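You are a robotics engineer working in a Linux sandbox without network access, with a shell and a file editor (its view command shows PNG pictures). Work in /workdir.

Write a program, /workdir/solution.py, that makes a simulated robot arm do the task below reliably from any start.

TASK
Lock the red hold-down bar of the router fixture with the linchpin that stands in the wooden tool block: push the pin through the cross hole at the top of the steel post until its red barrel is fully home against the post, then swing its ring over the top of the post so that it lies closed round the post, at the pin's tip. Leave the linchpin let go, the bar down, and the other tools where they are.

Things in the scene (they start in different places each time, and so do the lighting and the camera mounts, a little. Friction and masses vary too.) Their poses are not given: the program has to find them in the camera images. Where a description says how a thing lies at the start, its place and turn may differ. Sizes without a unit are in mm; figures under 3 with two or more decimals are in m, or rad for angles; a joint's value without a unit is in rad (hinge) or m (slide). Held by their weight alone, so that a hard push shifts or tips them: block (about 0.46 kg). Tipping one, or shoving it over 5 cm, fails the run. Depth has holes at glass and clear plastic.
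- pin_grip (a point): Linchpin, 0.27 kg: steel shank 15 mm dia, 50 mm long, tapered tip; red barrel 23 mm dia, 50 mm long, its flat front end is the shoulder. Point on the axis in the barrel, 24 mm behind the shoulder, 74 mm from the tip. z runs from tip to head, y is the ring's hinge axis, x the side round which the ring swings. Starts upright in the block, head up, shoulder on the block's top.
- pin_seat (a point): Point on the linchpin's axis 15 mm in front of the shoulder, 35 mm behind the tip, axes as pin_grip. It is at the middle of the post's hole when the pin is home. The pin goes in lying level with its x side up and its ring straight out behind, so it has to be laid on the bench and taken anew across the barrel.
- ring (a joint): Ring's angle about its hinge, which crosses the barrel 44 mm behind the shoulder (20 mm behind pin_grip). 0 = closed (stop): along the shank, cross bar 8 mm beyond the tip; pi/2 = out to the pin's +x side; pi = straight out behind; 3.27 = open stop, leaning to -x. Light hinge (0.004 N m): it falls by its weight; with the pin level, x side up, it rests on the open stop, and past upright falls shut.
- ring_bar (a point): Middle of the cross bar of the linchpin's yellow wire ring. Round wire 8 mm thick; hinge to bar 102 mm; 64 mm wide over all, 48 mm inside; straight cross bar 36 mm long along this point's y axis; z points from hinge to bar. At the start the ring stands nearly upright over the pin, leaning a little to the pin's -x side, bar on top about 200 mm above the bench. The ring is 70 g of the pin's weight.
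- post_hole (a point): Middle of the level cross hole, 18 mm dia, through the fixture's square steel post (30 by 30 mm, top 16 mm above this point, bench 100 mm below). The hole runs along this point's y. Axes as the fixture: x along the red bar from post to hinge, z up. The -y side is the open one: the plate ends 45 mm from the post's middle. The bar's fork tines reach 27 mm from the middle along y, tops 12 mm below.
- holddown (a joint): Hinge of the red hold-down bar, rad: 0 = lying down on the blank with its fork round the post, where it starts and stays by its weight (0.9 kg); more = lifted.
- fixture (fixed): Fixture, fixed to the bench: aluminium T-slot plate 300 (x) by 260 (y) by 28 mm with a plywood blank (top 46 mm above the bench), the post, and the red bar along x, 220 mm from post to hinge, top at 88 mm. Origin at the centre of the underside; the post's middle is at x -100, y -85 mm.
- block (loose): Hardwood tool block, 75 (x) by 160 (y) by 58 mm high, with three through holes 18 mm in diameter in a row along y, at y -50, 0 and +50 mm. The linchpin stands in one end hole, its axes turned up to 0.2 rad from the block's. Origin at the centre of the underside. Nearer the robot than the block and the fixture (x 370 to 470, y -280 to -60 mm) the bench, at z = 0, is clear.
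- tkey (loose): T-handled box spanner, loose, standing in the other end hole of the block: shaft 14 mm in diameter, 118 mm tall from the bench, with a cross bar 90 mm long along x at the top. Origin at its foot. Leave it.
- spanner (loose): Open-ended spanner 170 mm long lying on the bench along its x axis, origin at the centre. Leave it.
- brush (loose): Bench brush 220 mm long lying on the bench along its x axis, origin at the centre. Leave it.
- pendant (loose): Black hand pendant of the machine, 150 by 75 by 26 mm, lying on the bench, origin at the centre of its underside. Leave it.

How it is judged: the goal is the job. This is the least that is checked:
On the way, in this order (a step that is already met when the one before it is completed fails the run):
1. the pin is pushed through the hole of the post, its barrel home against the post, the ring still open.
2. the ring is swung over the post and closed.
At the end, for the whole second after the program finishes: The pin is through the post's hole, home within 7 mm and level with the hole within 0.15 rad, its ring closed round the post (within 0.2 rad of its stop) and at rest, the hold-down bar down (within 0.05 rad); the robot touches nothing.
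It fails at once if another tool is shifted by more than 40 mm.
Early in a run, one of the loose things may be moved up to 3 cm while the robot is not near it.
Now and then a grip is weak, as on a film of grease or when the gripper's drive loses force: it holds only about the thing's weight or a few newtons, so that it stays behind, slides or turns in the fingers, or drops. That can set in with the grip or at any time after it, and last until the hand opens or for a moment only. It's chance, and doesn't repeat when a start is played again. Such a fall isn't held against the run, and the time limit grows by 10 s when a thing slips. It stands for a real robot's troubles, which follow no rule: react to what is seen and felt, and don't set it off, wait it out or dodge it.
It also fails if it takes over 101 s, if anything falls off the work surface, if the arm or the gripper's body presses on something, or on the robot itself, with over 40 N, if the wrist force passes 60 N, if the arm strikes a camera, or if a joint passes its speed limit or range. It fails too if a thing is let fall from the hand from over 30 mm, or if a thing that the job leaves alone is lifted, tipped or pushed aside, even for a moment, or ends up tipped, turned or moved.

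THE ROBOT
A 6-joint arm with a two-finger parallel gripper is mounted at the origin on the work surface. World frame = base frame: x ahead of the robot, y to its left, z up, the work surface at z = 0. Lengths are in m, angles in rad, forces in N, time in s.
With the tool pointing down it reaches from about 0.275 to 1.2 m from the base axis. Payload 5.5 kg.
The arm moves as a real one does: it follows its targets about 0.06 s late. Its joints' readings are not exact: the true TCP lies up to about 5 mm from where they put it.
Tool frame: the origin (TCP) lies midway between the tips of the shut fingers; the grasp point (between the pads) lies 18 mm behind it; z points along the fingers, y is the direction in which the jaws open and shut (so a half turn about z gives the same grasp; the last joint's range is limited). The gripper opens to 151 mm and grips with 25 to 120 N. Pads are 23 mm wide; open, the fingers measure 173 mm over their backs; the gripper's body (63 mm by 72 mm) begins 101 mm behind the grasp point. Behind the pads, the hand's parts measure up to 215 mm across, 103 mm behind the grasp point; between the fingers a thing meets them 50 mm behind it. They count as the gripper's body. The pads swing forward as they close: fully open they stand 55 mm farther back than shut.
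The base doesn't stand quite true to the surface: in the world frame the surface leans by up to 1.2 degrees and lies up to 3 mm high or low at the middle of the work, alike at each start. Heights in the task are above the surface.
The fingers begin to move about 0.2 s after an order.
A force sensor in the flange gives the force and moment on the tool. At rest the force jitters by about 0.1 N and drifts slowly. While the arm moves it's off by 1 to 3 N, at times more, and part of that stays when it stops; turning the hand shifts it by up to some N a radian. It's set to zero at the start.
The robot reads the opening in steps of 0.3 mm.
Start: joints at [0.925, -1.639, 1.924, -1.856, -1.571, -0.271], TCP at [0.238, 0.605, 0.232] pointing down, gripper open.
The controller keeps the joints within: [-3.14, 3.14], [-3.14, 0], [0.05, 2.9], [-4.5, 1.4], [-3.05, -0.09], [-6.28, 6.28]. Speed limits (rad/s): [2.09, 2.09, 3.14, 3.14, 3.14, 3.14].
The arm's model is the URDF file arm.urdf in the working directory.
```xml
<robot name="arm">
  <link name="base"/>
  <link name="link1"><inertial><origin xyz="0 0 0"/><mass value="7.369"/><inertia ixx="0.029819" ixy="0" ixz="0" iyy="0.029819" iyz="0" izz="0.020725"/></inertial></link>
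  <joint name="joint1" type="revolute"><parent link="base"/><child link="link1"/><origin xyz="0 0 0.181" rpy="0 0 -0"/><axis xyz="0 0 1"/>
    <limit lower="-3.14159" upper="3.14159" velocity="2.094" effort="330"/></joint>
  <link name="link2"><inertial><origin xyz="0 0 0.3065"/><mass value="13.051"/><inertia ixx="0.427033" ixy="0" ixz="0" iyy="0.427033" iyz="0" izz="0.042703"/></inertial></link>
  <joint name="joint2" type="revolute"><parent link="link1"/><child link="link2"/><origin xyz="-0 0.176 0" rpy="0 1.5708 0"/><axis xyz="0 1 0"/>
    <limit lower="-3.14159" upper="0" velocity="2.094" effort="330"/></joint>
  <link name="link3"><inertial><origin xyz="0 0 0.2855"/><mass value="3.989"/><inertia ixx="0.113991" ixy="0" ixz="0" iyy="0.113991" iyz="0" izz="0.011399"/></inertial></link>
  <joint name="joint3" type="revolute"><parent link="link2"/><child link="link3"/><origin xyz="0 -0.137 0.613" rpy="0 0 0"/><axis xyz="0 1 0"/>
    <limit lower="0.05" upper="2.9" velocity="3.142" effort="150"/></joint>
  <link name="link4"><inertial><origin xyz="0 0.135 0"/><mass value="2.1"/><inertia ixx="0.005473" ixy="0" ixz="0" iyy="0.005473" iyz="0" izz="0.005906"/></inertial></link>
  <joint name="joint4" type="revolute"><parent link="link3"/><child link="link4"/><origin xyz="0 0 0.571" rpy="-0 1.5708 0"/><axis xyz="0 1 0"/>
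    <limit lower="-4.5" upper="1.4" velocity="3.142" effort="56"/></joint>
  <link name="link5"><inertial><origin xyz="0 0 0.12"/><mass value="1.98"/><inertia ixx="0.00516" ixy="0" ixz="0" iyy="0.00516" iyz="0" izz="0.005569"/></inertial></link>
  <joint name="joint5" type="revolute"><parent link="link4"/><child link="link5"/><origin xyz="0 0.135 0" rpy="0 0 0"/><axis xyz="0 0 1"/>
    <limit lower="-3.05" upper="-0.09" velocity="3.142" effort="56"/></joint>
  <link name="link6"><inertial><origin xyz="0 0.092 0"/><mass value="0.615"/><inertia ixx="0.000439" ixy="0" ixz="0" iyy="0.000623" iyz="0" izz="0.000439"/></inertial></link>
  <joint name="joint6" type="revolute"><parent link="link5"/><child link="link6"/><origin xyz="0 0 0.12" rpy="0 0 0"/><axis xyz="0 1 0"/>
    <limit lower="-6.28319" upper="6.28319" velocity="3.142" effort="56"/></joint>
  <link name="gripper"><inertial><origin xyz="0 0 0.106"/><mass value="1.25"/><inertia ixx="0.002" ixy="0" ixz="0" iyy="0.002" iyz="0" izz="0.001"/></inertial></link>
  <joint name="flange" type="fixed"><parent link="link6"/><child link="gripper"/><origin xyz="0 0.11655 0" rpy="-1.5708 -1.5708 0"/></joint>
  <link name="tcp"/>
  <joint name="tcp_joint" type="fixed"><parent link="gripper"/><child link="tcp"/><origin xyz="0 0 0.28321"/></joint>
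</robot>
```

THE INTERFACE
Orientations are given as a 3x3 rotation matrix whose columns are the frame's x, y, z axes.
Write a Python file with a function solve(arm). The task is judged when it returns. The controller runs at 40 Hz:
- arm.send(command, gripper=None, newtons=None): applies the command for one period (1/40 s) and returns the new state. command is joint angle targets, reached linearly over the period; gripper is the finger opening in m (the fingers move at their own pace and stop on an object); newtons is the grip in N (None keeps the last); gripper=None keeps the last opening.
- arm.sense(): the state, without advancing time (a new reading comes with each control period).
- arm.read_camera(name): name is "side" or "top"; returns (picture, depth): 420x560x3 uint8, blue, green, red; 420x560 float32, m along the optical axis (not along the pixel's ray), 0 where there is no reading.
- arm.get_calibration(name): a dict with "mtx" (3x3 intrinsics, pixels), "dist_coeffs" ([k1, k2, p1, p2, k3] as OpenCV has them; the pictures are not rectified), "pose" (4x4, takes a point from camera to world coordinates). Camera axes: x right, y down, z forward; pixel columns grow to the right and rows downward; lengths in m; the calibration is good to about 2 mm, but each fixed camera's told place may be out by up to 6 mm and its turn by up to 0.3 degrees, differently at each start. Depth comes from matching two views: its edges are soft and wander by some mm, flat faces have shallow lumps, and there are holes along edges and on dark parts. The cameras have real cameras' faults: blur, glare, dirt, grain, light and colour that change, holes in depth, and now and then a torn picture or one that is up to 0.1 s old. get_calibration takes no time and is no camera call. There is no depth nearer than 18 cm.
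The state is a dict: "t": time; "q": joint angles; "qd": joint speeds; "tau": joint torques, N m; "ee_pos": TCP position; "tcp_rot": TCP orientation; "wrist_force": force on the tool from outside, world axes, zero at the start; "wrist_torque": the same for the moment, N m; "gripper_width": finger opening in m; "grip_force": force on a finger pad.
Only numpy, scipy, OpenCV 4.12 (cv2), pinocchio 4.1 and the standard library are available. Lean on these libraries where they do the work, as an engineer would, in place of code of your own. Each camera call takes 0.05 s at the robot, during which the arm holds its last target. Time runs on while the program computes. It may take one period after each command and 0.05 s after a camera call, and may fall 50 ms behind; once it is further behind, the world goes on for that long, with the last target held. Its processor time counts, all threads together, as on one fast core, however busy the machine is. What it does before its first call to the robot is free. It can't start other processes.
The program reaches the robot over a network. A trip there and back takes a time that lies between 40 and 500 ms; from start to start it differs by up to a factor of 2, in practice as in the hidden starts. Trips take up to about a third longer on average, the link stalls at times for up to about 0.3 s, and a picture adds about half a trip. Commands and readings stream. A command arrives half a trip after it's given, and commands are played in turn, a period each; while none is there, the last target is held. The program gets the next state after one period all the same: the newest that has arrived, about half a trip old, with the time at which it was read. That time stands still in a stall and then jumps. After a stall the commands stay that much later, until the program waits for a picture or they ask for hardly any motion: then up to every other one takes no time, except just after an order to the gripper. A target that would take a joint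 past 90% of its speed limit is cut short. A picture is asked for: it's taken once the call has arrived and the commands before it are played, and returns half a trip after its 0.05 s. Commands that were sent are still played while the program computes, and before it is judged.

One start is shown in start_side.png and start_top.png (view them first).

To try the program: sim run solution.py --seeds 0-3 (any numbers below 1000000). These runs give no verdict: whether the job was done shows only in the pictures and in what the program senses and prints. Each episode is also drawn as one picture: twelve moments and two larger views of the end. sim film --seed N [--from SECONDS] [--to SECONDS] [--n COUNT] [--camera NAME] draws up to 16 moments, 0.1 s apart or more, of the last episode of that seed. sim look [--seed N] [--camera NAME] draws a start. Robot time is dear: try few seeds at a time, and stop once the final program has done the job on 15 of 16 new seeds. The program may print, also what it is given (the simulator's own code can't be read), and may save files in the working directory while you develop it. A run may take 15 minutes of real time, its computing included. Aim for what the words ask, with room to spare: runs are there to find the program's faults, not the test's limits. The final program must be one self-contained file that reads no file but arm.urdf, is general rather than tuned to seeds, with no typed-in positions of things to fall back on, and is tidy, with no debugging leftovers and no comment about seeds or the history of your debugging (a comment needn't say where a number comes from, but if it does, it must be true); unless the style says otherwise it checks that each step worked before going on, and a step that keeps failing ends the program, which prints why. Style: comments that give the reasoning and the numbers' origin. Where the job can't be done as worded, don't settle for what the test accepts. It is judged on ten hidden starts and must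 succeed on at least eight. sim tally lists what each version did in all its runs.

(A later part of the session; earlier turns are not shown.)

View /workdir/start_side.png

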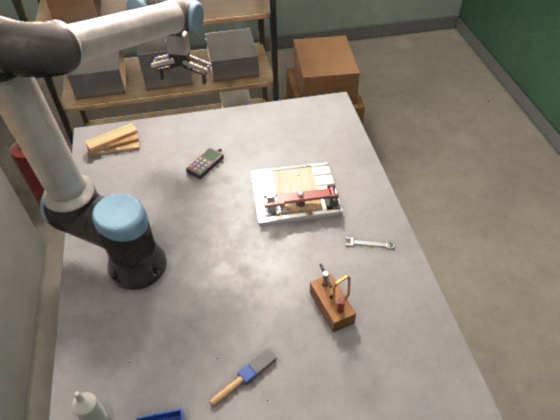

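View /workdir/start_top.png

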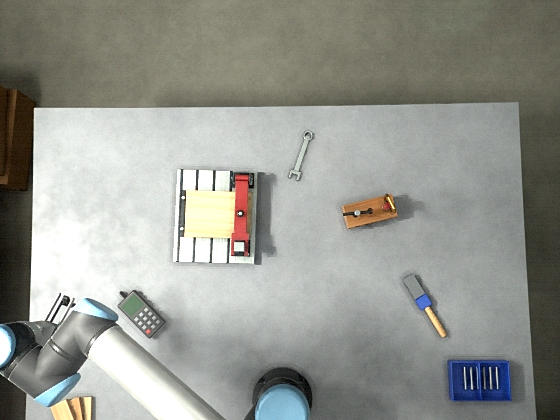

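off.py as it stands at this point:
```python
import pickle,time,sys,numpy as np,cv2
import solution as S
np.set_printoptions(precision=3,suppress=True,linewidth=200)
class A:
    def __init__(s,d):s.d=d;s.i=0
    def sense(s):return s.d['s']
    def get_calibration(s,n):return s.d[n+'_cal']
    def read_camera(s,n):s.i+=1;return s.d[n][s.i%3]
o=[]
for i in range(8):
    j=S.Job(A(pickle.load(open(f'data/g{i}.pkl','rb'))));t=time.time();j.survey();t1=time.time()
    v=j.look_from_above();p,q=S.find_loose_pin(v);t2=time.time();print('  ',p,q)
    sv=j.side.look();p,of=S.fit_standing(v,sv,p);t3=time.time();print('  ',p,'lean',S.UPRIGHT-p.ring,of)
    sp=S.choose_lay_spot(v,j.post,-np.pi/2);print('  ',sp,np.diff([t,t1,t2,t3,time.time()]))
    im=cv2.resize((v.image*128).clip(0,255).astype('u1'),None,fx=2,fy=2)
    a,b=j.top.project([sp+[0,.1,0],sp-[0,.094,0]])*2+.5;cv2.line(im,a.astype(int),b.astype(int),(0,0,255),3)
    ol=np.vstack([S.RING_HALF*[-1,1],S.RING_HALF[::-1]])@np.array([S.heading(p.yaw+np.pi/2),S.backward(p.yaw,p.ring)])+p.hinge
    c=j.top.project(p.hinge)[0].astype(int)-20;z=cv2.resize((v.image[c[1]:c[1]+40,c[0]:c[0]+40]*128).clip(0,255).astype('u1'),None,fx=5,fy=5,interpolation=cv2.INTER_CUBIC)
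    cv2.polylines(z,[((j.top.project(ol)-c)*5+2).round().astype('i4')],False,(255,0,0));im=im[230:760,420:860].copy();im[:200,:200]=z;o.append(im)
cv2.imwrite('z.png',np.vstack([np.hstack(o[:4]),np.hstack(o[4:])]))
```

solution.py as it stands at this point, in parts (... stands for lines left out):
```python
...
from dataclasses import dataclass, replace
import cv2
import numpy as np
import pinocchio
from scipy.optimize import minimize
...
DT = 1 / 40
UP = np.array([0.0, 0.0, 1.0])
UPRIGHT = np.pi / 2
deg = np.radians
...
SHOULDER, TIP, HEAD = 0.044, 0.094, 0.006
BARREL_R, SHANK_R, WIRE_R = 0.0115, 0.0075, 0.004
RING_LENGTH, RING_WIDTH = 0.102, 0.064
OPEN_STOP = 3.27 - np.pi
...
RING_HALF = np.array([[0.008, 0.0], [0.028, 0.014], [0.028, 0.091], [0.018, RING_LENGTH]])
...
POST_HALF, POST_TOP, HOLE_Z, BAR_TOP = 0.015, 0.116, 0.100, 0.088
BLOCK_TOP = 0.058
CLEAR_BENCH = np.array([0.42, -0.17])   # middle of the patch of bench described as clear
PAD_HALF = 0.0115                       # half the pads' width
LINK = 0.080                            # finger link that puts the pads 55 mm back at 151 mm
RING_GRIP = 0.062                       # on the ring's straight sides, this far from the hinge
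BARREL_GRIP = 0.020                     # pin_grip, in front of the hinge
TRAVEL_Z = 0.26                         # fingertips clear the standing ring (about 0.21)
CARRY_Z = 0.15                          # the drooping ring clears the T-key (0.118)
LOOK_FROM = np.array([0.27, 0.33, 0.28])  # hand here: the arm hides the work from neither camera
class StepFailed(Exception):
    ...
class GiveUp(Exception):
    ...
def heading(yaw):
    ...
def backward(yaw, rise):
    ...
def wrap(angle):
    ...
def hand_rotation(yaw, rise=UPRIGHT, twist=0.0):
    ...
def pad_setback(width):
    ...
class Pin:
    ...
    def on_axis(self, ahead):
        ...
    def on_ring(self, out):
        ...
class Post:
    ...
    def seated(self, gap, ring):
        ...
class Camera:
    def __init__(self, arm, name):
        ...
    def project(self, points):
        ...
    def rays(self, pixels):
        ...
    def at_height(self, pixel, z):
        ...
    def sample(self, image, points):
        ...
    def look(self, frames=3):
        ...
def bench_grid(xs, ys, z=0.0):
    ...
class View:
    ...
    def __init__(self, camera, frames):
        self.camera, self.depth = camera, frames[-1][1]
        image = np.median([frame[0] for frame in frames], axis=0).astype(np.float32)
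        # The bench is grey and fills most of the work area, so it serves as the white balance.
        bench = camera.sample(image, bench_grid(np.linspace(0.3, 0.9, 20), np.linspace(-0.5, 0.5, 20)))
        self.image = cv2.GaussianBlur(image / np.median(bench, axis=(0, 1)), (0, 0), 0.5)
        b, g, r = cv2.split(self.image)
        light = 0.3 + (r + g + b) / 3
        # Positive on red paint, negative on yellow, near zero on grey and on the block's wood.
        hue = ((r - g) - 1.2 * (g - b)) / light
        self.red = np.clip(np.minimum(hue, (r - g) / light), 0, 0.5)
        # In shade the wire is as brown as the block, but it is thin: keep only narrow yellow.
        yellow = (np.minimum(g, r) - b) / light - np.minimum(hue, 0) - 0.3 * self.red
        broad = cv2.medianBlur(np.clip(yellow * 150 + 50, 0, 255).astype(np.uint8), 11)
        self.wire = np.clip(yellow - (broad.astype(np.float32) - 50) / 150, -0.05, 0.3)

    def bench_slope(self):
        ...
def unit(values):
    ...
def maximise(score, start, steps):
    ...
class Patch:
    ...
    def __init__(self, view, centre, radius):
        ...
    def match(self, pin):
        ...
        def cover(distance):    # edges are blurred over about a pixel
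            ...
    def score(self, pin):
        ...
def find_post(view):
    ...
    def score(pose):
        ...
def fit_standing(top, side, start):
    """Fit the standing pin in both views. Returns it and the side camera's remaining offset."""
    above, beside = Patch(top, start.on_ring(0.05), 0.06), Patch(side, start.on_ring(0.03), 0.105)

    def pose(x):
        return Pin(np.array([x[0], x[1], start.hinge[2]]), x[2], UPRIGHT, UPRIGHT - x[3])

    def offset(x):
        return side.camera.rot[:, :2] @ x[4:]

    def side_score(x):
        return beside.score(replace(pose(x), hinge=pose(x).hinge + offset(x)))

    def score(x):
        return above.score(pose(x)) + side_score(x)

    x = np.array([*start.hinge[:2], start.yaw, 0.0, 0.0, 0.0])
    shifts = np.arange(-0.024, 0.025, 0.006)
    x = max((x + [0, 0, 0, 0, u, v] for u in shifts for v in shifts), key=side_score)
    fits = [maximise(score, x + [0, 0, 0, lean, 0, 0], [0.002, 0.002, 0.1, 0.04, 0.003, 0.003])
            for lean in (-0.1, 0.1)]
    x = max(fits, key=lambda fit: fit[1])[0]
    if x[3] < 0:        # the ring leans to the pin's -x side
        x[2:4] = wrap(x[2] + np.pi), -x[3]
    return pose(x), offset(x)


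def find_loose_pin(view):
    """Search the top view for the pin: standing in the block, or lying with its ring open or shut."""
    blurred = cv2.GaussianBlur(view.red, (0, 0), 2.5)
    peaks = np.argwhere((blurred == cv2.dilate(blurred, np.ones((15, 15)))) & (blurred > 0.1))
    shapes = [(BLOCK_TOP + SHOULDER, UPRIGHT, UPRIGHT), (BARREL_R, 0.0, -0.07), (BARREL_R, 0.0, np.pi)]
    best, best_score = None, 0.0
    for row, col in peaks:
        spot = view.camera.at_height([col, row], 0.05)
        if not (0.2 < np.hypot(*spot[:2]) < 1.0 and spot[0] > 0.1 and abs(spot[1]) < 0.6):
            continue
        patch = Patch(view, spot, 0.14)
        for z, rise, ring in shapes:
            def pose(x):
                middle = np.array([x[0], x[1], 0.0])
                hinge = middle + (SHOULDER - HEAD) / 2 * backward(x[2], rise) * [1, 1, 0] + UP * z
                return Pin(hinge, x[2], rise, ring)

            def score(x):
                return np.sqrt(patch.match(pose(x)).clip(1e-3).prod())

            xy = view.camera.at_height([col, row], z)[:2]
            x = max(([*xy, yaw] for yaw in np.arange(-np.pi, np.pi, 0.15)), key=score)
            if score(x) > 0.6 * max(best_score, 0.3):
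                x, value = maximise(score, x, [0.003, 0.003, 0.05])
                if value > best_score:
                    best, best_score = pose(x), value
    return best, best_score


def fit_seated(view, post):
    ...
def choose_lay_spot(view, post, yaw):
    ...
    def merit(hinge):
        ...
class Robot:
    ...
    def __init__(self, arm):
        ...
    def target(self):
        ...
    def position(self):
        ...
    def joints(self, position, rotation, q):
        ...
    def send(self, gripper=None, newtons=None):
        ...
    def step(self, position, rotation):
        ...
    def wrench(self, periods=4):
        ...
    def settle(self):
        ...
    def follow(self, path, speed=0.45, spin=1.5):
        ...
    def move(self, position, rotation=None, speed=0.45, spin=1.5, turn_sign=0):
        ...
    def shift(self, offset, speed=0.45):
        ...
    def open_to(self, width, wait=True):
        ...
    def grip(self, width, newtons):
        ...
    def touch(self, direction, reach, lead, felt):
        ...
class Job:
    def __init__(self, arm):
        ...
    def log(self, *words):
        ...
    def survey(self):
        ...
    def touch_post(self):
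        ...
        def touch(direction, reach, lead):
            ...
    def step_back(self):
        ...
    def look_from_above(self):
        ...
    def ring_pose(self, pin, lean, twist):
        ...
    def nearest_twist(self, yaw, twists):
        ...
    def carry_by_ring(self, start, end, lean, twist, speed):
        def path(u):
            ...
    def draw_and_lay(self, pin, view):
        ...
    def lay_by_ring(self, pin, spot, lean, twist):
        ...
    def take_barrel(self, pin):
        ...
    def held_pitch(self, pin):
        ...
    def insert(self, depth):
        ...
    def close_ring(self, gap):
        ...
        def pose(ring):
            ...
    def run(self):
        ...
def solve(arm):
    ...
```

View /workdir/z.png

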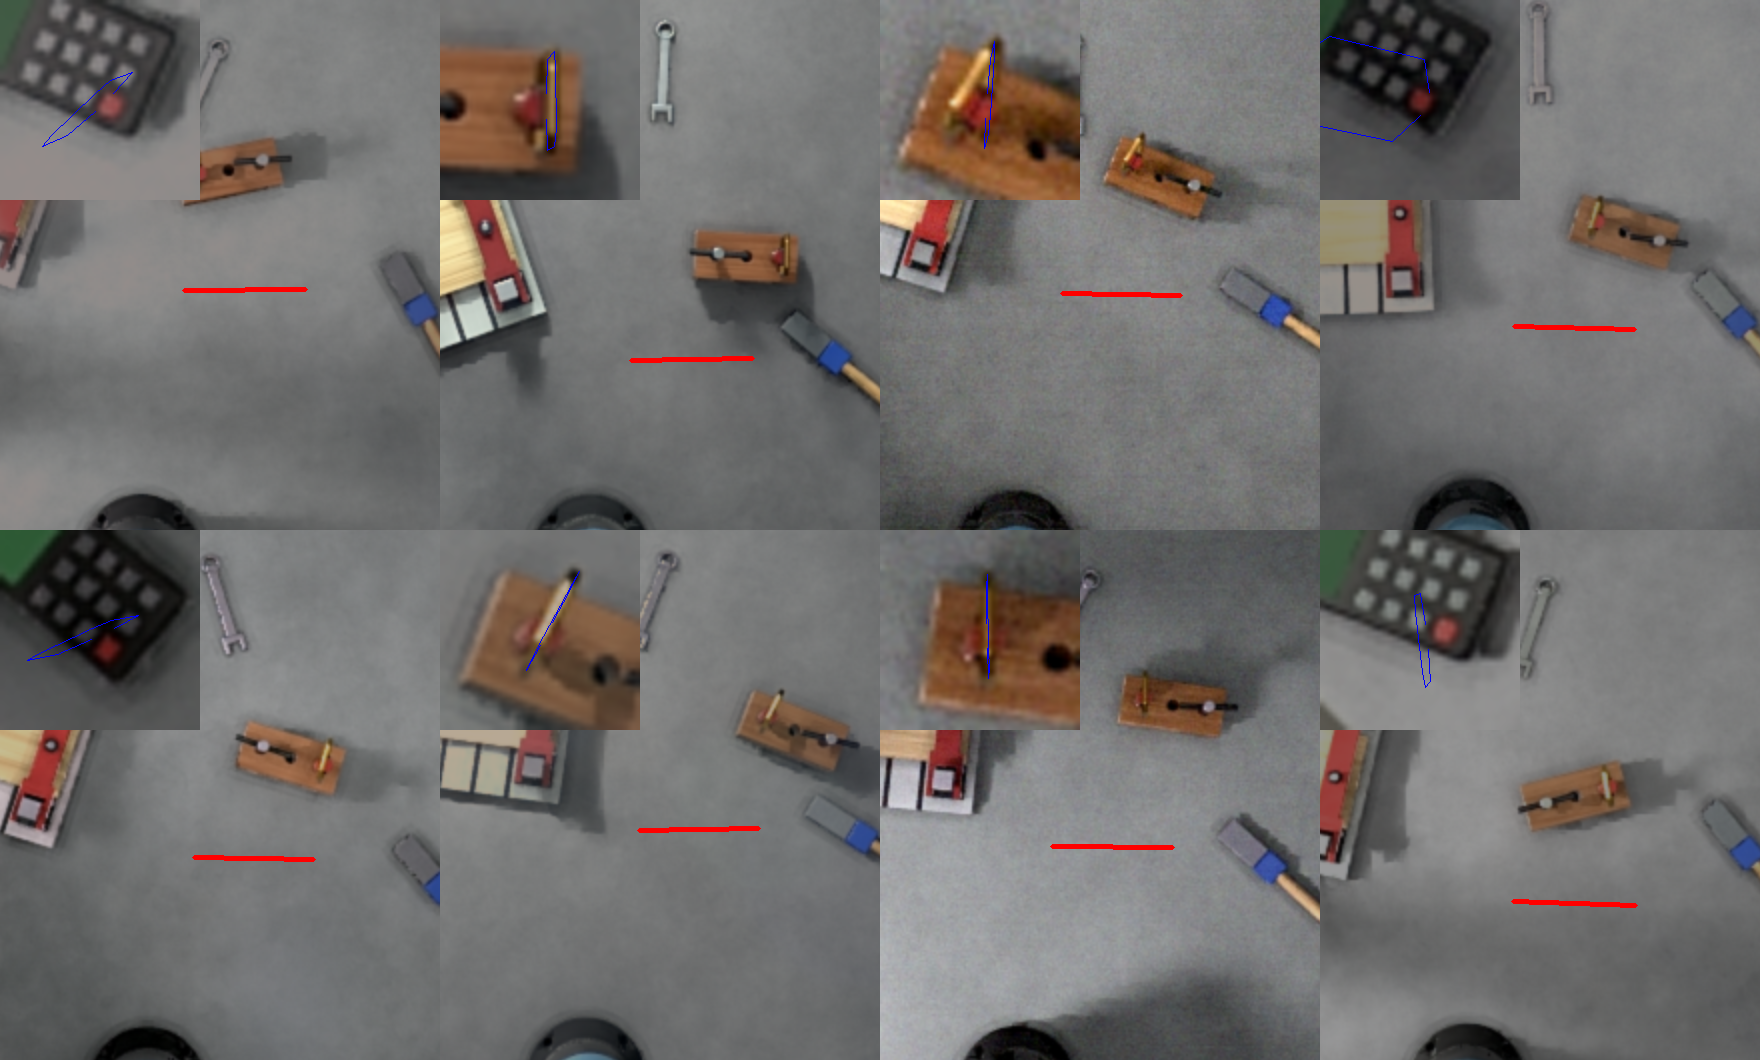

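```bash
cd /workdir; python3 - <<'E'
s=open('solution.py').read()
s=s.replace("yellow = (np.minimum(g, r) - b) / light - np.minimum(hue, 0) - 0.3 * self.red","yellow = (g - b - 3 * np.maximum(g - r, 0)) / light - np.minimum(hue, 0) - 0.3 * self.red\n        yellow = np.maximum(yellow, -0.03)")
a=s.index("    x = np.array([*start.hinge[:2], start.yaw");b=s.index("    if x[3] < 0:")
s=s[:a]+'''    # The side view shows the whole ring, so it goes first: the barrel, then the ring's turn and lean.
    x = np.array([*start.hinge[:2], start.yaw, 0.0, 0.0, 0.0])
    shifts = np.arange(-0.028, 0.029, 0.004)
    x = max((x + [0, 0, 0, 0, u, v] for u in shifts for v in shifts),
            key=lambda x: beside.match(replace(start, hinge=start.hinge + offset(x)))[0])
    fits = []
    for lean in (-0.1, 0.1):
        guess = max((np.array([*x[:2], yaw, lean, *x[4:]]) for yaw in np.arange(-np.pi, 0, 0.1)), key=side_score)
        # Slide the pin in the top view only: the side camera's offset takes up the difference.
        guess = max((guess + np.r_[dx, dy, 0, 0, -np.array([dx, dy, 0]) @ side.camera.rot[:, :2]]
                     for dx in shifts[4:-4] * 0.75 for dy in shifts[4:-4] * 0.75),
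                    key=lambda x: above.score(pose(x)))
        fits.append(maximise(score, guess, [0.002, 0.002, 0.1, 0.03, 0.002, 0.002]))
    print([(f[0][2:4].round(3),round(f[1],3)) for f in fits])
    x = max(fits, key=lambda fit: fit[1])[0]
'''+s[b:]
s=s.replace("    for row, col in peaks:\n","    for row, col in peaks:\n").replace("                if value > best_score:","                print('     cand',z,x,patch.match(pose(x)))\n                if value > best_score:")
open('solution.py','w').write(s)
E
OMP_NUM_THREADS=1 python3 off.py
```

View /workdir/z.png

```text
  0.0 s: post seen Post(hole=array([0.488, 0.228, 0.1  ]), yaw=np.float64(1.237720951319039)) [-0.007 -0.007]
     cand 0.0115 [ 0.613 -0.139 -1.401] [0.281 0.16 ]
     cand 0.0115 [ 0.611 -0.142  1.427] [0.279 0.181]
     cand 0.10200000000000001 [ 0.604 -0.099 -0.831] [0.612 0.273]
     cand 0.0115 [ 0.608 -0.104 -2.081] [0.543 0.217]
     cand 0.0115 [ 0.609 -0.102 -1.4  ] [0.538 0.318]
   Pin(hinge=array([ 0.605, -0.083,  0.011]), yaw=np.float64(-1.4004174894505554), rise=0.0, ring=3.141592653589793) 0.41345260515552884
[(array([-1.662, -0.229]), np.float64(0.988)), (array([-1.615,  0.08 ]), np.float64(1.245))]
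   Pin(hinge=array([ 0.612, -0.092,  0.011]), yaw=np.float64(-1.6145974805866343), rise=1.5707963267948966, ring=np.float64(1.4905442865966771)) lean 0.08025204019821941 [-0.009  0.045  0.039]
   [ 0.42  -0.17   0.011] [0.092 0.227 0.327 0.011]
  0.0 s: post seen Post(hole=array([0.416, 0.135, 0.1  ]), yaw=np.float64(1.8919440043668203)) [-0.007 -0.008]
     cand 0.10200000000000001 [ 0.46 -0.29  1.27] [0.604 0.544]
     cand 0.0115 [ 0.461 -0.293  1.684] [0.577 0.248]
     cand 0.0115 [ 0.458 -0.294  0.173] [0.561 0.343]
   Pin(hinge=array([ 0.46 , -0.29 ,  0.102]), yaw=np.float64(1.2695103696058476), rise=1.5707963267948966, ring=1.5707963267948966) 0.5730434949491761
[(array([-1.602,  0.095]), np.float64(1.457)), (array([-1.607,  0.095]), np.float64(1.457))]
   Pin(hinge=array([ 0.46 , -0.298,  0.102]), yaw=np.float64(-1.6067149649129622), rise=1.5707963267948966, ring=np.float64(1.4762287983730236)) lean 0.09456752842187299 [ 0.005 -0.007 -0.006]
   [ 0.3   -0.16   0.011] [0.09  0.171 0.252 0.01 ]
  0.0 s: post seen Post(hole=array([0.48 , 0.152, 0.1  ]), yaw=np.float64(1.288920519751775)) [-0.    -0.009]
     cand 0.10200000000000001 [ 0.63  -0.181 -1.444] [0.742 0.235]
     cand 0.0115 [ 0.635 -0.194  1.194] [0.621 0.177]
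     cand 0.0115 [ 0.634 -0.19  -0.876] [0.65  0.231]
     cand 0.0115 [ 0.252  0.409 -2.691] [0.557 0.191]
   Pin(hinge=array([ 0.63 , -0.181,  0.102]), yaw=np.float64(-1.4435849297678758), rise=1.5707963267948966, ring=1.5707963267948966) 0.41783240887828527
[(array([-2.076, -0.014]), np.float64(0.94)), (array([-2.112,  0.098]), np.float64(1.281))]
   Pin(hinge=array([ 0.633, -0.174,  0.102]), yaw=np.float64(-2.112068918971531), rise=1.5707963267948966, ring=np.float64(1.4727572811013154)) lean 0.09803904569358113 [-0.006  0.007  0.005]
   [ 0.42  -0.17   0.011] [0.081 0.171 0.236 0.01 ]
  0.0 s: post seen Post(hole=array([0.411, 0.111, 0.1  ]), yaw=np.float64(1.6317541509495523)) [-0.005 -0.014]
     cand 0.10200000000000001 [ 0.511 -0.199 -1.071] [0.757 0.292]
     cand 0.0115 [ 0.509 -0.211 -2.249] [0.581 0.215]
     cand 0.0115 [ 0.513 -0.206 -1.794] [0.611 0.295]
     cand 0.0115 [0.254 0.382 0.335] [0.667 0.139]
   Pin(hinge=array([ 0.511, -0.199,  0.102]), yaw=np.float64(-1.0709441418414638), rise=1.5707963267948966, ring=1.5707963267948966) 0.46983559758708177
[(array([-1.878,  0.141]), np.float64(1.441)), (array([-1.864,  0.122]), np.float64(1.509))]
   Pin(hinge=array([ 0.512, -0.19 ,  0.102]), yaw=np.float64(-1.864215411463783), rise=1.5707963267948966, ring=np.float64(1.4484408693585928)) lean 0.12235545743630372 [-0.     0.001  0.001]
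   [ 0.34  -0.17   0.011] [0.078 0.177 0.335 0.01 ]
  0.0 s: post seen Post(hole=array([0.435, 0.19 , 0.1  ]), yaw=np.float64(1.270686738996301)) [-0.007 -0.009]
     cand 0.10200000000000001 [ 0.509 -0.267  1.536] [0.432 0.487]
     cand 0.0115 [ 0.511 -0.285 -2.619] [0.478 0.203]
     cand 0.0115 [ 0.512 -0.29  -1.682] [0.499 0.307]
     cand 0.10200000000000001 [ 0.239  0.39  -0.342] [0.679 0.117]
     cand 0.0115 [ 0.234  0.412 -2.393] [0.641 0.272]
     cand 0.0115 [0.23  0.408 0.147] [0.647 0.183]
   Pin(hinge=array([ 0.509, -0.267,  0.102]), yaw=np.float64(1.5363892879820327), rise=1.5707963267948966, ring=1.5707963267948966) 0.45854034548422173
[(array([-1.839, -0.095]), np.float64(1.135)), (array([-1.866,  0.13 ]), np.float64(1.41))]
   Pin(hinge=array([ 0.509, -0.269,  0.102]), yaw=np.float64(-1.866217340949554), rise=1.5707963267948966, ring=np.float64(1.4412486368438904)) lean 0.12954768995100618 [0.    0.002 0.002]
   [ 0.36  -0.17   0.011] [0.073 0.209 0.292 0.01 ]
  0.0 s: post seen Post(hole=array([0.492, 0.077, 0.1  ]), yaw=np.float64(1.4220656356269252)) [-0.003 -0.01 ]
     cand 0.10200000000000001 [ 0.569 -0.287 -2.098] [0.465 0.448]
     cand 0.10200000000000001 [ 0.236  0.371 -1.998] [0.675 0.138]
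     cand 0.0115 [ 0.229  0.392 -2.651] [0.661 0.166]
     cand 0.0115 [0.212 0.385 0.199] [0.642 0.163]
   Pin(hinge=array([ 0.569, -0.287,  0.102]), yaw=np.float64(-2.098150010473681), rise=1.5707963267948966, ring=1.5707963267948966) 0.4567006861879048
[(array([-2.092,  0.093]), np.float64(1.425)), (array([-2.093,  0.093]), np.float64(1.426))]
   Pin(hinge=array([ 0.567, -0.293,  0.102]), yaw=np.float64(-2.0931710082330826), rise=1.5707963267948966, ring=np.float64(1.4780262880763284)) lean 0.09277003871856815 [-0.001  0.006  0.005]
   [ 0.39  -0.19   0.011] [0.074 0.201 0.314 0.01 ]
  0.0 s: post seen Post(hole=array([0.483, 0.112, 0.1  ]), yaw=np.float64(1.4898970941074445)) [-0.001 -0.014]
     cand 0.10200000000000001 [ 0.616 -0.195  1.516] [0.449 0.397]
     cand 0.0115 [ 0.623 -0.196  1.654] [0.456 0.173]
     cand 0.0115 [ 0.223  0.423 -2.498] [0.649 0.153]
     cand 0.0115 [0.224 0.425 0.24 ] [0.626 0.163]
   Pin(hinge=array([ 0.616, -0.195,  0.102]), yaw=np.float64(1.5157146139482183), rise=1.5707963267948966, ring=1.5707963267948966) 0.4224383773407923
[(array([-1.543,  0.08 ]), np.float64(1.42)), (array([-1.551,  0.095]), np.float64(1.419))]
   Pin(hinge=array([ 0.618, -0.2  ,  0.102]), yaw=np.float64(-1.5433997934038097), rise=1.5707963267948966, ring=np.float64(1.4904445749050046)) lean 0.08035175188989196 [0.002 0.006 0.006]
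   [ 0.38  -0.16   0.011] [0.08  0.252 0.271 0.011]
  0.0 s: post seen Post(hole=array([0.376, 0.235, 0.1  ]), yaw=np.float64(1.3779253923812158)) [-0.002 -0.012]
     cand 0.10200000000000001 [ 0.479 -0.219 -0.842] [0.613 0.323]
     cand 0.0115 [ 0.474 -0.219  2.744] [0.514 0.16 ]
     cand 0.0115 [ 0.479 -0.219 -1.305] [0.626 0.28 ]
     cand 0.0115 [ 0.254  0.428 -2.152] [0.634 0.238]
   Pin(hinge=array([ 0.479, -0.219,  0.102]), yaw=np.float64(-0.8416660917462029), rise=1.5707963267948966, ring=1.5707963267948966) 0.4452915991712113
[(array([-1.417, -0.077]), np.float64(1.277)), (array([-1.38 ,  0.145]), np.float64(1.413))]
   Pin(hinge=array([ 0.474, -0.21 ,  0.102]), yaw=np.float64(-1.3798038063183686), rise=1.5707963267948966, ring=np.float64(1.4258930786595803)) lean 0.1449032481353163 [-0.006  0.005  0.004]
   [ 0.29  -0.17   0.011] [0.078 0.196 0.247 0.011]
```

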